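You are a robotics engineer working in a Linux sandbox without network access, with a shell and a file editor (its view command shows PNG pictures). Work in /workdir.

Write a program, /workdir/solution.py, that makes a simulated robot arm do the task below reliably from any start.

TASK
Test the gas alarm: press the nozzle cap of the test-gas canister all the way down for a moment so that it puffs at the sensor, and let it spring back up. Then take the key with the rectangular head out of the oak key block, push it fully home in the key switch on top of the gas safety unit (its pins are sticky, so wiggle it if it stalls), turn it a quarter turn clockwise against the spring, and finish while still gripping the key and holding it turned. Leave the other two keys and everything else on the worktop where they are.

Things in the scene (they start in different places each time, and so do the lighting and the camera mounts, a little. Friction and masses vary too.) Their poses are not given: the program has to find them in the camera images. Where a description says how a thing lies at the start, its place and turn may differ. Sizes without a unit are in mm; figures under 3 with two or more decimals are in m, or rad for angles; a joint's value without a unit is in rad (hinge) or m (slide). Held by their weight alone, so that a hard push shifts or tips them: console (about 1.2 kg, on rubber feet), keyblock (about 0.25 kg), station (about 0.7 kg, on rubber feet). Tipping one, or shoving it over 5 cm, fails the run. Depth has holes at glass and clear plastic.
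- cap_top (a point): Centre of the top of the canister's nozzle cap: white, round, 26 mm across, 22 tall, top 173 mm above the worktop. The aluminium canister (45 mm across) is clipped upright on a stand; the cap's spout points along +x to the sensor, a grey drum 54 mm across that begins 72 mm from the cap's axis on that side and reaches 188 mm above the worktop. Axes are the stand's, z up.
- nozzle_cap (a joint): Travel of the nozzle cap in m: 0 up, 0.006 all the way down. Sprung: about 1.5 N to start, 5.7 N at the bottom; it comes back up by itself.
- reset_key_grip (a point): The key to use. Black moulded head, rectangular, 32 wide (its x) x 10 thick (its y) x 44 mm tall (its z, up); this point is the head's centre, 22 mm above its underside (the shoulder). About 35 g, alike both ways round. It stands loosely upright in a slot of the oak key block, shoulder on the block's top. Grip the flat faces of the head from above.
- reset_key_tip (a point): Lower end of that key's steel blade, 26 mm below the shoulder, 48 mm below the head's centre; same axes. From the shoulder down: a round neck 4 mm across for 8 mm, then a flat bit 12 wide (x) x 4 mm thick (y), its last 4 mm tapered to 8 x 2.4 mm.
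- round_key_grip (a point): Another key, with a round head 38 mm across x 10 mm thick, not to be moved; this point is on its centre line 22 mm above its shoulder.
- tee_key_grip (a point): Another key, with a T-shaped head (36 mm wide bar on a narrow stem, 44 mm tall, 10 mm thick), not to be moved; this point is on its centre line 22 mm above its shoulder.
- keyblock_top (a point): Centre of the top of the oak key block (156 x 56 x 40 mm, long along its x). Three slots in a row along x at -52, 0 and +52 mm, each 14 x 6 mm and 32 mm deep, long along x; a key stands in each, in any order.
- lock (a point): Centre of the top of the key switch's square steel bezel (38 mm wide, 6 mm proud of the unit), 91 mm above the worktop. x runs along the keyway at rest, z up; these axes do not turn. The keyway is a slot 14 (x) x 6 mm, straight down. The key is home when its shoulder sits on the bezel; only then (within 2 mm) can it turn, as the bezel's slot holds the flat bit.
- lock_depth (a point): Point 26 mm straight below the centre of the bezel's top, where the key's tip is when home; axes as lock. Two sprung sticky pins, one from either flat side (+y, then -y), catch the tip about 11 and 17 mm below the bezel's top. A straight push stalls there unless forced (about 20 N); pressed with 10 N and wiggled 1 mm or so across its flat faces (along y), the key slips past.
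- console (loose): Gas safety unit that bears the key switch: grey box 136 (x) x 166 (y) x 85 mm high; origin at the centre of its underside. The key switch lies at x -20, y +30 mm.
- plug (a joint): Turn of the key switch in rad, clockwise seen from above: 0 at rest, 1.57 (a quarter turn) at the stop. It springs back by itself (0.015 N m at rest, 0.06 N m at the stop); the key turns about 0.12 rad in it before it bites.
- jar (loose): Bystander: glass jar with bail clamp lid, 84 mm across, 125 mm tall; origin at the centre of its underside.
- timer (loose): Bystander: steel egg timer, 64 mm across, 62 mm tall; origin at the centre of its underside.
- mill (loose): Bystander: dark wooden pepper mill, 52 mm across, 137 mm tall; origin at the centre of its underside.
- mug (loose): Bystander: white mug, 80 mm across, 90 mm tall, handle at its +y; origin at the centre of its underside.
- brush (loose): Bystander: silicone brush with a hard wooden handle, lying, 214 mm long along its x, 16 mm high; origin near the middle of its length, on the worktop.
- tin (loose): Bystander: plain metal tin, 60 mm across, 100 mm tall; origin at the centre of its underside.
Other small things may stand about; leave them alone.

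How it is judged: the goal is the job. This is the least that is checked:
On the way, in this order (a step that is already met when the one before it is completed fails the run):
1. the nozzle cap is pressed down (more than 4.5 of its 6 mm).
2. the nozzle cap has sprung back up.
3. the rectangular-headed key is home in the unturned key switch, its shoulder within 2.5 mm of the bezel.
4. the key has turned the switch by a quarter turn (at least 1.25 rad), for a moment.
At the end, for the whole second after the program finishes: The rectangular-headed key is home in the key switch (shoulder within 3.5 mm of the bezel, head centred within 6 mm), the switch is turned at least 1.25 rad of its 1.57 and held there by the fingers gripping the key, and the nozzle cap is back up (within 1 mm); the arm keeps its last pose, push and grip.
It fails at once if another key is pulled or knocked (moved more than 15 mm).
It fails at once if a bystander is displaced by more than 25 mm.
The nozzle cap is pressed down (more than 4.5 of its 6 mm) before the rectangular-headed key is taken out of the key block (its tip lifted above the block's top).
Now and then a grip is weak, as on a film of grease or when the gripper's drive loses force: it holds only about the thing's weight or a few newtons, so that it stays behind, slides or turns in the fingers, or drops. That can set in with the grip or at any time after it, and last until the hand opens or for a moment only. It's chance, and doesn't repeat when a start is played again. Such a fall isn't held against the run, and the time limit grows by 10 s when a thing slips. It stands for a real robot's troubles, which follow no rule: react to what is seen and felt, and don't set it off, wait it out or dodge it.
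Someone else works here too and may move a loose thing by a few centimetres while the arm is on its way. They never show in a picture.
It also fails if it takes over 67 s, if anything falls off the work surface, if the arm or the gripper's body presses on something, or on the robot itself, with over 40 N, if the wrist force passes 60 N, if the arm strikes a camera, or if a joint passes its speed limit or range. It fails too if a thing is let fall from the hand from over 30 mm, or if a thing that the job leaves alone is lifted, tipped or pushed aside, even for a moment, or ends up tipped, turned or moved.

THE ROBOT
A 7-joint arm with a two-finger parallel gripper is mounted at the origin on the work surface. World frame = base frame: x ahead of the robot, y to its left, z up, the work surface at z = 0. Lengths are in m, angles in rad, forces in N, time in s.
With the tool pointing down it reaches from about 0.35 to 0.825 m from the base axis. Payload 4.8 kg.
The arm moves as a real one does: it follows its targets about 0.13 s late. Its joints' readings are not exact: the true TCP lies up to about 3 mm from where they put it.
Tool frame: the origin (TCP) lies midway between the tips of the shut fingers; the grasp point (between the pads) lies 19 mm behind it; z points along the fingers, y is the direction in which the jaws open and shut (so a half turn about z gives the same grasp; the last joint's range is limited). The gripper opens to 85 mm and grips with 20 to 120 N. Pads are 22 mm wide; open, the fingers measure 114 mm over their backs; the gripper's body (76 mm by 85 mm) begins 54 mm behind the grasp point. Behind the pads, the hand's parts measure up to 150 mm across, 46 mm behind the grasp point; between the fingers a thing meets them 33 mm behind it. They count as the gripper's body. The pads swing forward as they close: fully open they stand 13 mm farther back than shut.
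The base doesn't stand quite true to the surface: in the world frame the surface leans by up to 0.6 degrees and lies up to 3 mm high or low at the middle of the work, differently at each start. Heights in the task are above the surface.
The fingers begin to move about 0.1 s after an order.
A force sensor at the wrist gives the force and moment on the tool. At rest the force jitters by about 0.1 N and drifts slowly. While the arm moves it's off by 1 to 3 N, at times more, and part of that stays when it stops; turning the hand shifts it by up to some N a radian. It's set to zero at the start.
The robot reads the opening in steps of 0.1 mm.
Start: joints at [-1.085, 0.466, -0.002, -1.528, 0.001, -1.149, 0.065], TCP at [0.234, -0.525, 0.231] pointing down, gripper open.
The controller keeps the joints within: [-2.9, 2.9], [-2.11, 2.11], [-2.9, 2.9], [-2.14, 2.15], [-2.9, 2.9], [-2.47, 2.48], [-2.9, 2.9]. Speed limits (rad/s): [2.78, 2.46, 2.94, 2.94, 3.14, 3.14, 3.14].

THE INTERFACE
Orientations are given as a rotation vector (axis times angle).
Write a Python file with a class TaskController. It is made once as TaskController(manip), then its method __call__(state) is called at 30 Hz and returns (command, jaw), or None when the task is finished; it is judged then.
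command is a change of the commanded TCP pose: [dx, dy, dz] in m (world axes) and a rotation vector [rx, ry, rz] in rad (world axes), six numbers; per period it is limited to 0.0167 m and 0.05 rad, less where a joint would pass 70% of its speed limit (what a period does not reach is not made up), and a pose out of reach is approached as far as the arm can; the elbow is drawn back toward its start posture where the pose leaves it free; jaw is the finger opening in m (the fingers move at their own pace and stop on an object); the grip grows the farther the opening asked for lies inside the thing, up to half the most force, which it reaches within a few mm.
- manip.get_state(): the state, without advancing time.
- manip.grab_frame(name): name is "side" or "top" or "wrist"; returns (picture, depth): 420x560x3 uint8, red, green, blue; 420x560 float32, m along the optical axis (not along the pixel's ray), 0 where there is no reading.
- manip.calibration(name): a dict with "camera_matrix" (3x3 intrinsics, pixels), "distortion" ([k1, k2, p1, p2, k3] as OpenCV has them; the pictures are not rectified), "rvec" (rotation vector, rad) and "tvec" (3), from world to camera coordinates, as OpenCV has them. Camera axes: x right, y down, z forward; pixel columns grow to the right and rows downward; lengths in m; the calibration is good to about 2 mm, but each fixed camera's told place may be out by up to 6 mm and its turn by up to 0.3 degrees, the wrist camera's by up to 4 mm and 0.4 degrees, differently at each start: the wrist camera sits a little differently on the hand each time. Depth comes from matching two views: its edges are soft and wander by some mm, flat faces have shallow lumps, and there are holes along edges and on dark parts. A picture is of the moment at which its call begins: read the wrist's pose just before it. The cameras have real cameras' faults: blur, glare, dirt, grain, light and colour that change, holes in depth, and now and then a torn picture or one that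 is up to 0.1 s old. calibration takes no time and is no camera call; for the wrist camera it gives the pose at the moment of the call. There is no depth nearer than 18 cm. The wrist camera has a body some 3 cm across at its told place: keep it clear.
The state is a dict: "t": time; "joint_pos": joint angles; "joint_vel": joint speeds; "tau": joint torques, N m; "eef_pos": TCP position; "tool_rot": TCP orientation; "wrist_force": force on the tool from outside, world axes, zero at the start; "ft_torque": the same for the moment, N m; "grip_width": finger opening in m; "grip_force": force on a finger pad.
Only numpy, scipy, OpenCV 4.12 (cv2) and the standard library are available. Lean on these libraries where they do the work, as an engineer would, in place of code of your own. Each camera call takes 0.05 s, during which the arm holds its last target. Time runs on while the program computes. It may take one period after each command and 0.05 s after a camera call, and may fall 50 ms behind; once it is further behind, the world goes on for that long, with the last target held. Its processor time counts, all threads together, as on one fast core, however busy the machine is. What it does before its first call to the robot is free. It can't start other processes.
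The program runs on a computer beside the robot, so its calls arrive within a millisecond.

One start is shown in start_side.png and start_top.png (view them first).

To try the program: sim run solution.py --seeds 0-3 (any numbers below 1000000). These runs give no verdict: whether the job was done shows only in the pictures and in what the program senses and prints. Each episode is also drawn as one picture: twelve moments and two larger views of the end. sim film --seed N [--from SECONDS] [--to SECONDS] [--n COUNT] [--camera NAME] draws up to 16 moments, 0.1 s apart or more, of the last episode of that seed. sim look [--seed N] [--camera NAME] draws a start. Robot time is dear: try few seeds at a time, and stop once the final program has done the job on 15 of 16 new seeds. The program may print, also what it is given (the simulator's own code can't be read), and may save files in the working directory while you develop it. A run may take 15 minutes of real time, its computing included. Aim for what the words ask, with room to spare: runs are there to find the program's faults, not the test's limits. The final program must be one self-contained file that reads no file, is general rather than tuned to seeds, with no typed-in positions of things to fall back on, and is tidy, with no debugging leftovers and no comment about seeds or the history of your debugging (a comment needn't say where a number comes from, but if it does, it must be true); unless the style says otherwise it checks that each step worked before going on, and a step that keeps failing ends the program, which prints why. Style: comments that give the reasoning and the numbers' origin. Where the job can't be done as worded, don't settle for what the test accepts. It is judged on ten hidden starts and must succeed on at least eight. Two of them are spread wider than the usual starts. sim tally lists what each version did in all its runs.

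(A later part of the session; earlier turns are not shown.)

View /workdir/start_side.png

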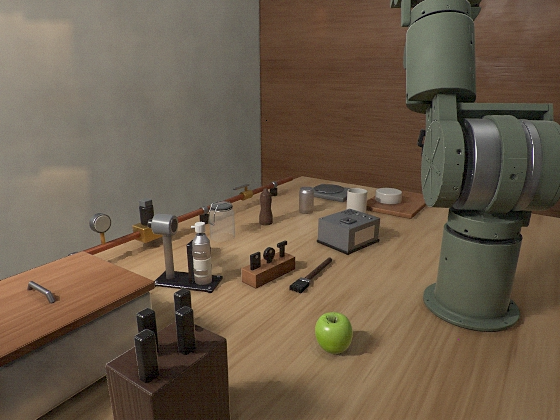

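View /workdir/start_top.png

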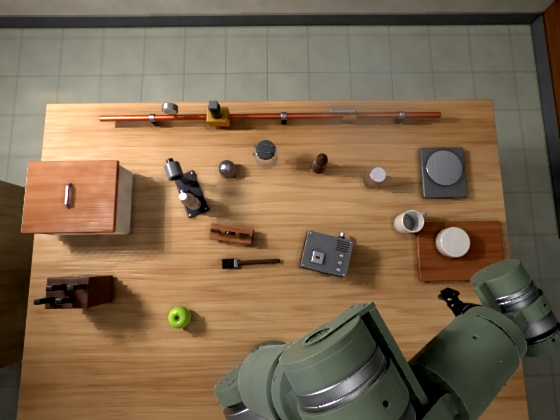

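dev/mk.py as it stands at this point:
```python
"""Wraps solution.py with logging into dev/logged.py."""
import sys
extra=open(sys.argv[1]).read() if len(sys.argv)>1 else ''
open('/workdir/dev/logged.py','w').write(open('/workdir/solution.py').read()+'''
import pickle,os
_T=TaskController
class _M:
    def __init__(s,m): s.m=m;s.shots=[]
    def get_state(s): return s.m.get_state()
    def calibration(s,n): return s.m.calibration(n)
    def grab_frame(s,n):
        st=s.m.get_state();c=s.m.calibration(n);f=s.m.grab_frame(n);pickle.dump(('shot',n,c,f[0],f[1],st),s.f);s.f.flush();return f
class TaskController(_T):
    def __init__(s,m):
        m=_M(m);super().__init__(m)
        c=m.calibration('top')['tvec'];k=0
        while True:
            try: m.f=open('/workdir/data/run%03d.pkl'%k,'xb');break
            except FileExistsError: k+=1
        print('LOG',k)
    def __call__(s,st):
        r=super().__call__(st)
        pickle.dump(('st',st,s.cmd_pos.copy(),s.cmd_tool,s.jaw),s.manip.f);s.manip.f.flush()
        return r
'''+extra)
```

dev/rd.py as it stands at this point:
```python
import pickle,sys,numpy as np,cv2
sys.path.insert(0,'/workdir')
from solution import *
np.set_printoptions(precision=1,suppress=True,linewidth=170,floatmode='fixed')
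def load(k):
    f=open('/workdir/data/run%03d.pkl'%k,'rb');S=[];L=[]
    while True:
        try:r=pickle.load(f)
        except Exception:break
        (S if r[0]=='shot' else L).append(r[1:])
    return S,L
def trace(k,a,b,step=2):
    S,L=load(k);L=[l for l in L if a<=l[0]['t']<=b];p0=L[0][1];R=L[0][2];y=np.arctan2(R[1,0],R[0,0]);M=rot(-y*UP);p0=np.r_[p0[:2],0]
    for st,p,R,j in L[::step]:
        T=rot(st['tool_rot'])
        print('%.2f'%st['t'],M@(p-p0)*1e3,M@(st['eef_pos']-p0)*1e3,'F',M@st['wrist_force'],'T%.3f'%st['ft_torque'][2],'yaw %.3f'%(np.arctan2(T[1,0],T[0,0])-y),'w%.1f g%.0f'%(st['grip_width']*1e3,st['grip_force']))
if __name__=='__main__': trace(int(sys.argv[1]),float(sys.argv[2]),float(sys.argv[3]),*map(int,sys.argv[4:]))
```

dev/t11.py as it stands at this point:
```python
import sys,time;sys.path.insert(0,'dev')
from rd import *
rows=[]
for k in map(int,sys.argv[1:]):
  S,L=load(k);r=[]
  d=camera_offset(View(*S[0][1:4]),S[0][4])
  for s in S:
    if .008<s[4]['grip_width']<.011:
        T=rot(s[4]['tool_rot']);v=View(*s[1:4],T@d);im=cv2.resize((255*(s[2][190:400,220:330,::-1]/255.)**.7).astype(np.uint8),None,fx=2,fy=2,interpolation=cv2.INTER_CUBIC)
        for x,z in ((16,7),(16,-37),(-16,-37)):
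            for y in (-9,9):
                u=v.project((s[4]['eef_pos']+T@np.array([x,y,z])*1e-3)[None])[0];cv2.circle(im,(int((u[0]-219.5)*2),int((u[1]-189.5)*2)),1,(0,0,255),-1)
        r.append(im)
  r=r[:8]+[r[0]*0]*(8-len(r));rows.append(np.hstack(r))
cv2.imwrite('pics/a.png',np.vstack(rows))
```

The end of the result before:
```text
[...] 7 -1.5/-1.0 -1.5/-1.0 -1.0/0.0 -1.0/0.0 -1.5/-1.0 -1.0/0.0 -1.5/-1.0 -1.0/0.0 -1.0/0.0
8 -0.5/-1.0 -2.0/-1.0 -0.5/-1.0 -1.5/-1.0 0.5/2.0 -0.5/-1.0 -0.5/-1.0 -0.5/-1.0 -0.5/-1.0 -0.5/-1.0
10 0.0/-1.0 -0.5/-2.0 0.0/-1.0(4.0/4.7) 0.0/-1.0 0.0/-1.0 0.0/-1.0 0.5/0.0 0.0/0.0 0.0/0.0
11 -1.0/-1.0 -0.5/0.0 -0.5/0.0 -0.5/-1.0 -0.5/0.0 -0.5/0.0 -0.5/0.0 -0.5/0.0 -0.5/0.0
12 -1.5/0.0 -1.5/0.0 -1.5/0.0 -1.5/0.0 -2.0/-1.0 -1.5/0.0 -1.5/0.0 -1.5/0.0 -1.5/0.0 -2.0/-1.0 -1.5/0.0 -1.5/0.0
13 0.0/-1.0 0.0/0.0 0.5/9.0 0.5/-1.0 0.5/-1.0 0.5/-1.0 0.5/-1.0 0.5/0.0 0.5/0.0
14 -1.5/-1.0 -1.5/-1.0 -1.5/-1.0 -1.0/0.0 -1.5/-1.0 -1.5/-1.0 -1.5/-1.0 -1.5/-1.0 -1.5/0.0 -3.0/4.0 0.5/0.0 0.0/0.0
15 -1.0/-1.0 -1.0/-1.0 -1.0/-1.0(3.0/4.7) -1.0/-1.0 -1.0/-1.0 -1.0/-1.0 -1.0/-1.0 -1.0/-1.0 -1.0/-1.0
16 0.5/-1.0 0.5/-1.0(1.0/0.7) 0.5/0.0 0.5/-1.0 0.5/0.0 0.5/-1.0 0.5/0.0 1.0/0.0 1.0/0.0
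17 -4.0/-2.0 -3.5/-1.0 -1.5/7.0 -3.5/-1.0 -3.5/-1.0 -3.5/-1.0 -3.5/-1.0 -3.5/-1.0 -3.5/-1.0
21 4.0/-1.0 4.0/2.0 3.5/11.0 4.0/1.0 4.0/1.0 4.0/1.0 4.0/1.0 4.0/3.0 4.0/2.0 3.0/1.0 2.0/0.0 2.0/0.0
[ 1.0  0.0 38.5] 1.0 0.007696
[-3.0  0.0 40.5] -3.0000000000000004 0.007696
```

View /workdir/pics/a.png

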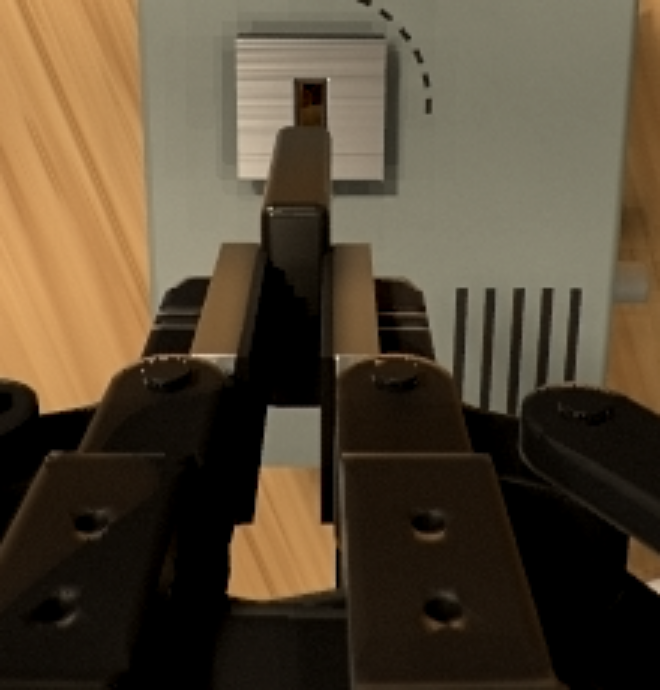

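```bash
cd /workdir; python3 dev/mk.py dev/inj.py; sim run dev/logged.py --seeds 18-21 | grep -v drawn
```

```text
seed 18: ran (52.28 s, 0.11 s of it while the program computed)
  peaks (forces smoothed over 0.04 s; joint_speed as a share of its limit): {'wrist_N': 15.91, 'joint_speed': 0.25}; upsets: ['console was moved 35 mm at 33.6 s']
  printed:
    LOG 24
    MODE behind
     12.0 s  cap pressed 6.3 mm and back up
     14.8 s  open corners [0.   0.21 0.55]: the key is in slot -1
     23.7 s  the key stayed behind
     30.8 s  key taken
     35.6 s  DBG grip [-0.22472706  0.          9.5       ] -0.017 known [0.23909886 0.         9.92743086]
     45.1 s  key home, 25.7 mm deep
     51.0 s  hand turned 1.85 rad against 0.07 N m, grip 25 N
     51.0 s  holding the key home and turned
seed 19: ran (44.49 s, 0.11 s of it while the program computed)
  peaks (forces smoothed over 0.04 s; joint_speed as a share of its limit): {'wrist_N': 17.44, 'joint_speed': 0.25}
  printed:
    LOG 23
    MODE pin2
     11.7 s  cap pressed 6.3 mm and back up
     14.0 s  open corners [0.4  0.65 0.  ]: the key is in slot 1
     20.6 s  the grip is weak
     23.8 s  key taken
     27.6 s  DBG grip [-0.04996824  0.          7.        ] -0.017 known [0.37742218 0.         9.51481944]
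     37.3 s  key home, 26.0 mm deep
     43.2 s  hand turned 1.85 rad against 0.06 N m, grip 58 N
     43.2 s  holding the key home and turned
seed 20: ran (48.82 s, 0.08 s of it while the program computed)
  peaks (forces smoothed over 0.04 s; joint_speed as a share of its limit): {'wrist_N': 13.67, 'joint_speed': 0.27}; upsets: ['console was moved 26 mm at 1.5 s']
  printed:
    LOG 22
    MODE air
     11.8 s  cap pressed 6.3 mm and back up
     14.5 s  open corners [0.3  0.01 0.52]: the key is in slot 0
     23.2 s  key taken
     28.1 s  DBG grip [-0.26217188  0.         40.5       ] 0.000 known [-0.26217188  0.          9.82012543]
     28.1 s  the key sticks out 41 mm and leans 0 degrees
     38.3 s  key home, 29.0 mm deep
     38.3 s  gripping the key again
     41.7 s  DBG grip [ 0.17144216  0.         10.5       ] -0.017 known [ 0.130057    0.         10.93556311]
     41.9 s  key home, 27.1 mm deep
     47.5 s  hand turned 1.80 rad against 0.08 N m, grip 25 N
     47.5 s  holding the key home and turned
seed 21: ran (42.55 s, 0.07 s of it while the program computed)
  peaks (forces smoothed over 0.04 s; joint_speed as a share of its limit): {'wrist_N': 12.8, 'joint_speed': 0.25}
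  printed:
    LOG 25
    MODE lock
     12.0 s  cap pressed 6.2 mm and back up
     13.5 s  open corners [0.16 0.64 0.  ]: the key is in slot 1
     21.9 s  key taken
     25.9 s  DBG grip [-0.96445598  0.          9.        ] -0.035 known [-0.05372196  0.          9.91998999]
     35.3 s  key home, 25.3 mm deep
     41.2 s  hand turned 1.85 rad against 0.06 N m, grip 58 N
     41.2 s  holding the key home and turned
4 run
```

```bash
cd /workdir; cat > dev/inj.py <<'E'

_L=TaskController
class TaskController(_L):
    def __init__(s,m):
        super().__init__(m);s.mode=MODES[int(s.manip.f.name[-7:-4])%len(MODES)];print('MODE',s.mode);s.on=False;s.done=False;s.t0=None
    def camera_side(s,key):
        if s.mode=='flip': s.tall_points=np.tile((key.pos+CAMERA_REACH*heading(hand_yaw(key)))[:2],(20,1))
        r=super().camera_side(key);print('side',r);return r
    def __call__(s,st):
        if s.on and s.mode=='lock': st=dict(st,grip_force=58.)
        r=super().__call__(st)
        if r is None: return r
        c,j=r
        if s.t0 is None and j==0 and abs(st['grip_width']-.0094)<.0003 and st['grip_force']>50: s.t0=st['t']
        if s.t0 and not s.done and not s.on:
            if s.mode=='pull' and st['t']>s.t0+.7: s.on=True
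            if s.mode=='carry' and st['t']>s.t0+3.5: s.on=True
            if s.mode=='lock' and hasattr(s,'rest') and s.depth()>.009: s.on=True
        if s.on:
            if j>.02: s.on=False;s.done=True
            else: j=max(j,{'lock':.0108}.get(s.mode,.0098))
        return c,j
MODES=['pull','lock','carry','flip']
E
python3 dev/mk.py dev/inj.py; sim run dev/logged.py --seeds 22-25 | grep -v drawn
```

```text
seed 22: ran (46.21 s, 0.09 s of it while the program computed)
  peaks (forces smoothed over 0.04 s; joint_speed as a share of its limit): {'wrist_N': 13.92, 'joint_speed': 0.24}
  printed:
    LOG 28
    MODE pull
     12.0 s  cap pressed 6.3 mm and back up
     13.7 s  open corners [0.   0.63 0.25]: the key is in slot -1
    side -1.0
     20.9 s  the grip went weak
     25.3 s  key taken
     29.5 s  DBG grip [-0.42345284  0.          9.        ] -0.017 known [0.04374045 0.         9.23451466]
     39.0 s  key home, 25.5 mm deep
     44.9 s  hand turned 1.85 rad against 0.08 N m, grip 25 N
     44.9 s  holding the key home and turned
seed 23: ran (46.88 s, 0.09 s of it while the program computed)
  peaks (forces smoothed over 0.04 s; joint_speed as a share of its limit): {'wrist_N': 14.59, 'joint_speed': 0.25}; upsets: ['console was moved 27 mm at 1.8 s']
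  printed:
    LOG 29
    MODE lock
     11.4 s  cap pressed 6.3 mm and back up
     13.5 s  open corners [0.62 0.33 0.  ]: the key is in slot 1
    side -1.0
     21.9 s  key taken
     25.9 s  DBG grip [ 0.16237906  0.         11.        ] 0.000 known [0.16237906 0.         9.95777611]
     33.0 s  the key has slid 8 mm in the fingers
     33.3 s  gripping the key again
     33.3 s  the key has slid 8 mm in the fingers
     36.4 s  DBG grip [-0.70973231  0.         11.5       ] 0.017 known [-0.31806668  0.         10.98584844]
     39.7 s  key home, 25.1 mm deep
     45.6 s  hand turned 1.85 rad against 0.08 N m, grip 24 N
     45.6 s  holding the key home and turned
seed 24: ran (43.6 s, 0.07 s of it while the program computed)
  peaks (forces smoothed over 0.04 s; joint_speed as a share of its limit): {'wrist_N': 14.26, 'joint_speed': 0.24}; upsets: ['console was moved 35 mm at 15.8 s']
  printed:
    LOG 26
    MODE carry
     11.9 s  cap pressed 6.2 mm and back up
     14.2 s  open corners [0.26 0.   0.62]: the key is in slot 0
    side -1.0
     22.8 s  key taken
     26.5 s  DBG grip [ 0.76210919  0.         10.        ] 0.035 known [-0.18738471  0.          9.81005216]
     32.0 s  gripping the key again
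     33.0 s  DBG grip [-0.18821313  0.         12.5       ] -0.017 known [-0.19149421  0.         12.25560864]
     36.4 s  key home, 24.5 mm deep
     42.3 s  hand turned 1.85 rad against 0.05 N m, grip 24 N
     42.3 s  holding the key home and turned
seed 25: ran (64.02 s, 0.1 s of it while the program computed)
  peaks (forces smoothed over 0.04 s; joint_speed as a share of its limit): {'wrist_N': 24.94, 'joint_speed': 0.41}
  printed:
    LOG 27
    MODE flip
     12.9 s  cap pressed 6.2 mm and back up
     15.7 s  open corners [0.31 0.66 0.01]: the key is in slot 1
    side 1.4695952537126544
     25.4 s  the grip is weak
     28.6 s  key taken
     35.6 s  DBG grip [-1.31135919  0.          7.        ] -0.052 known [-0.05076028 -0.          9.94633979]
     35.6 s  the key sticks out 7 mm and leans -3 degrees
     44.0 s  key home, 22.0 mm deep
     50.0 s  hand turned 1.85 rad against 0.01 N m, grip 26 N
     50.0 s  the turn did not hold
     53.3 s  gripping the key again
     55.9 s  DBG grip [-0.27893408  0.         11.5       ] 0.000 known [-0.26432046  0.         10.66900909]
     56.9 s  key home, 24.1 mm deep
     62.7 s  hand turned 1.83 rad against 0.06 N m, grip 24 N
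     62.7 s  holding the key home and turned
4 run
```

```bash
cd /workdir; python3 dev/rd.py 27 43.4 53.5 5|cut -c1-6,28-;  python3 dev/rd.py 27 56.5 63 6|cut -c1-6,28-;python3 dev/t11.py 27 23; cp $(ls -t pics/film_*_25.png | head -1) pics/b.png
```

View /workdir/pics/b.png

```text
43.40  -0.1   0.3 106.0] F [0.5 2.5 1.8] T0.027 yaw -0.000 w9.3 g59
43.57  -0.4   0.1 105.2] F [0.3 3.6 1.4] T0.042 yaw -0.001 w9.3 g59
43.73  -0.0   0.2 103.9] F [-0.5  1.6  1.0] T0.030 yaw -0.000 w9.3 g59
43.95   0.0   0.2 103.1] F [-0.1  3.1  2.7] T0.037 yaw -0.000 w9.3 g59
44.17   0.1   0.1 102.9] F [-0.8  3.8  7.3] T0.030 yaw -0.001 w9.3 g60
44.33   0.2   0.1 102.9] F [ 0.1 -0.1  1.0] T-0.000 yaw -0.001 w10.2 g1
44.50   0.2   0.1 102.9] F [0.4 0.1 0.9] T-0.009 yaw -0.000 w10.2 g1
44.67   0.4   0.0 102.9] F [-0.7  0.7  0.0] T0.013 yaw -0.000 w10.2 g1
44.83   0.9   0.6 103.0] F [-0.0 -1.0 -0.2] T-0.003 yaw -0.028 w10.2 g0
45.00   1.0   0.8 103.3] F [-0.8 -3.1 -1.5] T-0.005 yaw -0.081 w10.2 g3
45.17   1.2   0.8 103.7] F [-1.2 -4.6 -3.5] T-0.018 yaw -0.160 w10.2 g5
45.33   1.3   0.9 103.4] F [-1.5 -7.1  2.3] T-0.038 yaw -0.268 w10.2 g8
45.50   1.5   1.2 103.1] F [-2.0 -6.9  1.4] T-0.048 yaw -0.400 w10.2 g8
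45.67   1.5   1.2 102.9] F [-2.1 -8.6  1.9] T-0.043 yaw -0.541 w10.2 g9
45.83   1.4   1.0 102.8] F [-3.0 -7.6  3.3] T-0.039 yaw -0.682 w10.2 g8
46.00   1.3   0.7 102.8] F [-2.5 -6.9  3.3] T-0.015 yaw -0.824 w10.2 g7
46.17   1.1   0.5 102.9] F [-3.4 -6.4  1.9] T-0.001 yaw -0.966 w10.2 g6
46.33   0.9   0.3 102.9] F [-2.1 -5.6  0.7] T0.016 yaw -1.108 w10.2 g5
46.50   0.8   0.1 102.9] F [-3.6 -4.8  1.7] T0.018 yaw -1.250 w10.2 g4
46.67   0.6   0.2 102.9] F [-2.1 -4.4  2.9] T0.034 yaw -1.391 w10.2 g4
46.83   0.4   0.5 102.8] F [-3.2 -4.6  5.2] T0.045 yaw -1.522 w10.2 g4
47.00   0.3   0.3 102.8] F [-3.8 -2.1  2.7] T0.043 yaw -1.614 w10.2 g4
47.17   0.2  -0.4 102.9] F [-4.1  2.2 -0.5] T0.041 yaw -1.678 w10.2 g5
47.33  -0.4  -1.5 102.9] F [ 0.4  2.1 -0.1] T0.086 yaw -1.721 w10.2 g3
47.50   0.2  -4.0 102.3] F [-4.7  5.4  4.0] T0.040 yaw -1.744 w10.2 g7
47.67   0.2  -4.6 101.3] F [-3.8  3.3 17.3] T0.089 yaw -1.771 w10.2 g8
47.83   0.1  -4.7 101.2] F [-4.7  2.9 13.6] T0.102 yaw -1.799 w10.2 g9
48.00  -0.0  -4.6 101.2] F [-4.9  2.8 13.0] T0.145 yaw -1.828 w10.3 g11
48.17  -0.1  -4.6 101.2] F [-4.4  3.4 17.0] T0.173 yaw -1.841 w10.3 g12
48.33  -0.1  -4.6 101.2] F [-4.3  3.1 13.8] T0.170 yaw -1.842 w10.3 g11
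48.50  -0.1  -4.6 101.2] F [-4.2  2.8 13.8] T0.180 yaw -1.843 w10.3 g12
48.67  -0.1  -4.7 101.2] F [-3.9  2.9 14.3] T0.176 yaw -1.843 w10.3 g12
48.83  -0.1  -4.7 101.2] F [-3.9  2.8 14.3] T0.188 yaw -1.843 w10.3 g12
49.00  -0.1  -4.7 101.2] F [-3.6  2.9 14.5] T0.180 yaw -1.843 w10.3 g12
49.17  -0.1  -4.7 101.2] F [-3.6  2.8 14.6] T0.177 yaw -1.843 w10.3 g12
49.33  -0.1  -4.7 101.2] F [-3.6  2.7 14.6] T0.200 yaw -1.843 w10.3 g12
49.50  -0.1  -4.7 101.2] F [-3.5  2.7 14.6] T0.193 yaw -1.843 w10.3 g12
49.67  -0.3  -4.7 101.3] F [-4.2  3.1 14.5] T0.205 yaw -1.843 w9.8 g26
49.83  -0.3  -4.7 101.2] F [-3.9  2.9 15.2] T0.217 yaw -1.843 w9.8 g26
50.00  -0.3  -4.7 101.2] F [-4.0  2.8 15.4] T0.218 yaw -1.843 w9.8 g26
50.17  -0.2  -4.7 101.2] F [-3.7  2.4 16.2] T0.125 yaw -1.841 w10.2 g9
50.33  -0.1  -4.8 101.1] F [-3.5  2.1 13.7] T0.068 yaw -1.820 w10.2 g7
50.50   0.2  -4.8 100.8] F [-3.3  1.5 10.0] T0.018 yaw -1.771 w10.2 g5
50.67   0.4  -4.9 100.4] F [-2.8  0.8  7.1] T0.016 yaw -1.695 w10.2 g3
50.83   0.6  -5.4 100.1] F [-1.5  2.5  3.4] T0.031 yaw -1.595 w10.2 g2
51.00  0.8 -6.6 99.7] F [2.0 1.2 1.4] T0.032 yaw -1.474 w10.2 g1
51.17  1.3 -6.8 99.7] F [3.8 2.9 3.6] T0.035 yaw -1.336 w10.2 g5
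51.33  2.0 -6.7 99.7] F [6.9 4.0 6.2] T0.063 yaw -1.185 w10.2 g8
51.50  2.6 -6.4 99.6] F [8.9 5.1 8.2] T0.069 yaw -1.026 w10.2 g10
51.67  3.1 -6.2 99.6] F [8.0 6.4 7.7] T0.071 yaw -0.864 w10.2 g10
51.83  3.6 -5.7 99.6] F [ 8.8  8.4 10.8] T0.074 yaw -0.704 w10.2 g12
52.00  3.5 -5.7 99.8] F [ 3.2  4.6 -1.0] T0.038 yaw -0.551 w10.2 g6
52.17   3.5  -5.0 100.3] F [ 2.4  5.0 -1.1] T0.060 yaw -0.409 w10.2 g6
52.33   3.9  -4.3 100.8] F [ 1.6  3.3 -0.8] T0.046 yaw -0.283 w10.2 g4
52.50   4.3  -3.4 101.3] F [ 0.6  0.1 -0.5] T0.011 yaw -0.177 w10.2 g2
52.67   5.1  -2.3 101.4] F [-0.1  0.3  0.4] T-0.005 yaw -0.093 w10.2 g0
52.83   4.8  -1.9 101.2] F [ 0.1 -0.2 -0.3] T-0.003 yaw -0.036 w10.2 g0
53.00   1.4  -1.6 102.1] F [ 0.4 -0.9 -0.3] T-0.007 yaw -0.006 w10.2 g0
53.17  -1.4  -0.9 102.5] F [-0.5 -2.0  1.7] T-0.031 yaw -0.000 w10.2 g3
53.38  -0.2  -1.0 102.5] F [-1.2 -1.8  0.6] T-0.017 yaw 0.000 w10.2 g2
56.50   0.3   0.5 105.0] F [2.1 4.4 0.9] T0.023 yaw -0.000 w9.2 g61
56.70   0.3   0.5 104.6] F [1.7 4.1 1.9] T0.018 yaw -0.000 w9.2 g61
56.95   0.3   0.5 104.6] F [2.4 5.1 0.5] T0.011 yaw -0.000 w9.2 g61
57.15   0.1  -0.3 105.3] F [ 0.4  0.3 -0.2] T0.002 yaw 0.000 w10.2 g1
57.35   0.1  -0.3 105.5] F [1.0 0.5 0.1] T-0.006 yaw 0.000 w10.2 g1
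57.55   0.1  -0.2 105.1] F [0.7 0.3 0.3] T0.003 yaw -0.009 w10.2 g1
57.75   0.1  -0.0 105.2] F [-0.2 -0.2 -0.3] T0.002 yaw -0.057 w10.2 g0
57.95   0.0   0.0 105.3] F [-0.1  0.2 -0.7] T0.024 yaw -0.143 w10.2 g1
58.15   0.0   0.1 105.3] F [ 0.2 -0.1  0.1] T0.045 yaw -0.268 w10.2 g1
58.35   0.0   0.1 105.2] F [-0.1  0.1  0.8] T0.034 yaw -0.428 w10.2 g2
58.55   0.1   0.0 105.2] F [-0.7  1.3  1.2] T0.059 yaw -0.598 w10.2 g2
58.75   0.1   0.1 105.2] F [0.0 2.5 1.8] T0.057 yaw -0.768 w10.2 g2
58.95   0.1   0.0 105.1] F [0.9 1.4 1.2] T0.067 yaw -0.938 w10.2 g2
59.15   0.2  -0.0 105.1] F [0.4 2.1 0.5] T0.057 yaw -1.108 w10.2 g2
59.35   0.1  -0.1 105.1] F [0.0 1.0 2.4] T0.068 yaw -1.278 w10.2 g3
59.55   0.1  -0.1 105.1] F [-0.8  2.2  1.4] T0.067 yaw -1.446 w10.2 g3
59.75   0.0  -0.3 105.1] F [0.5 2.9 4.6] T0.078 yaw -1.581 w10.2 g4
59.95   0.0  -0.3 105.1] F [0.5 2.8 3.4] T0.096 yaw -1.665 w10.2 g4
60.15   0.9  -1.0 104.9] F [-6.3  5.5 14.8] T0.078 yaw -1.718 w10.2 g9
60.35   1.0  -1.8 104.2] F [-7.5  7.7 23.7] T0.125 yaw -1.752 w10.3 g13
60.55   0.8  -2.8 104.4] F [-4.4  6.4  3.5] T0.136 yaw -1.786 w10.3 g11
60.75   1.5  -3.4 104.3] F [-4.5  1.5  6.3] T0.179 yaw -1.819 w10.3 g10
60.95   1.7  -3.1 104.4] F [-6.9 -1.8  3.3] T0.181 yaw -1.832 w10.3 g10
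61.15   1.6  -3.2 104.4] F [-5.3 -0.9  2.5] T0.181 yaw -1.834 w10.3 g10
61.35   1.5  -3.2 104.4] F [-4.8 -0.9  3.6] T0.188 yaw -1.834 w10.3 g10
61.55   1.4  -2.8 104.3] F [-4.5 -3.4 -1.1] T0.157 yaw -1.833 w10.3 g7
61.75   1.1  -2.2 104.2] F [ 0.7 -5.2  8.8] T0.139 yaw -1.833 w10.3 g8
61.95   1.0  -1.5 104.3] F [ 2.6 -6.7  5.1] T0.153 yaw -1.834 w10.3 g9
62.15   1.0  -1.5 104.3] F [ 2.5 -5.9  4.1] T0.145 yaw -1.834 w10.3 g9
62.35   1.0  -1.6 104.3] F [ 2.9 -5.0  7.1] T0.183 yaw -1.834 w9.7 g24
62.55   1.0  -1.6 104.3] F [ 2.7 -5.2  5.5] T0.173 yaw -1.834 w9.7 g24
```

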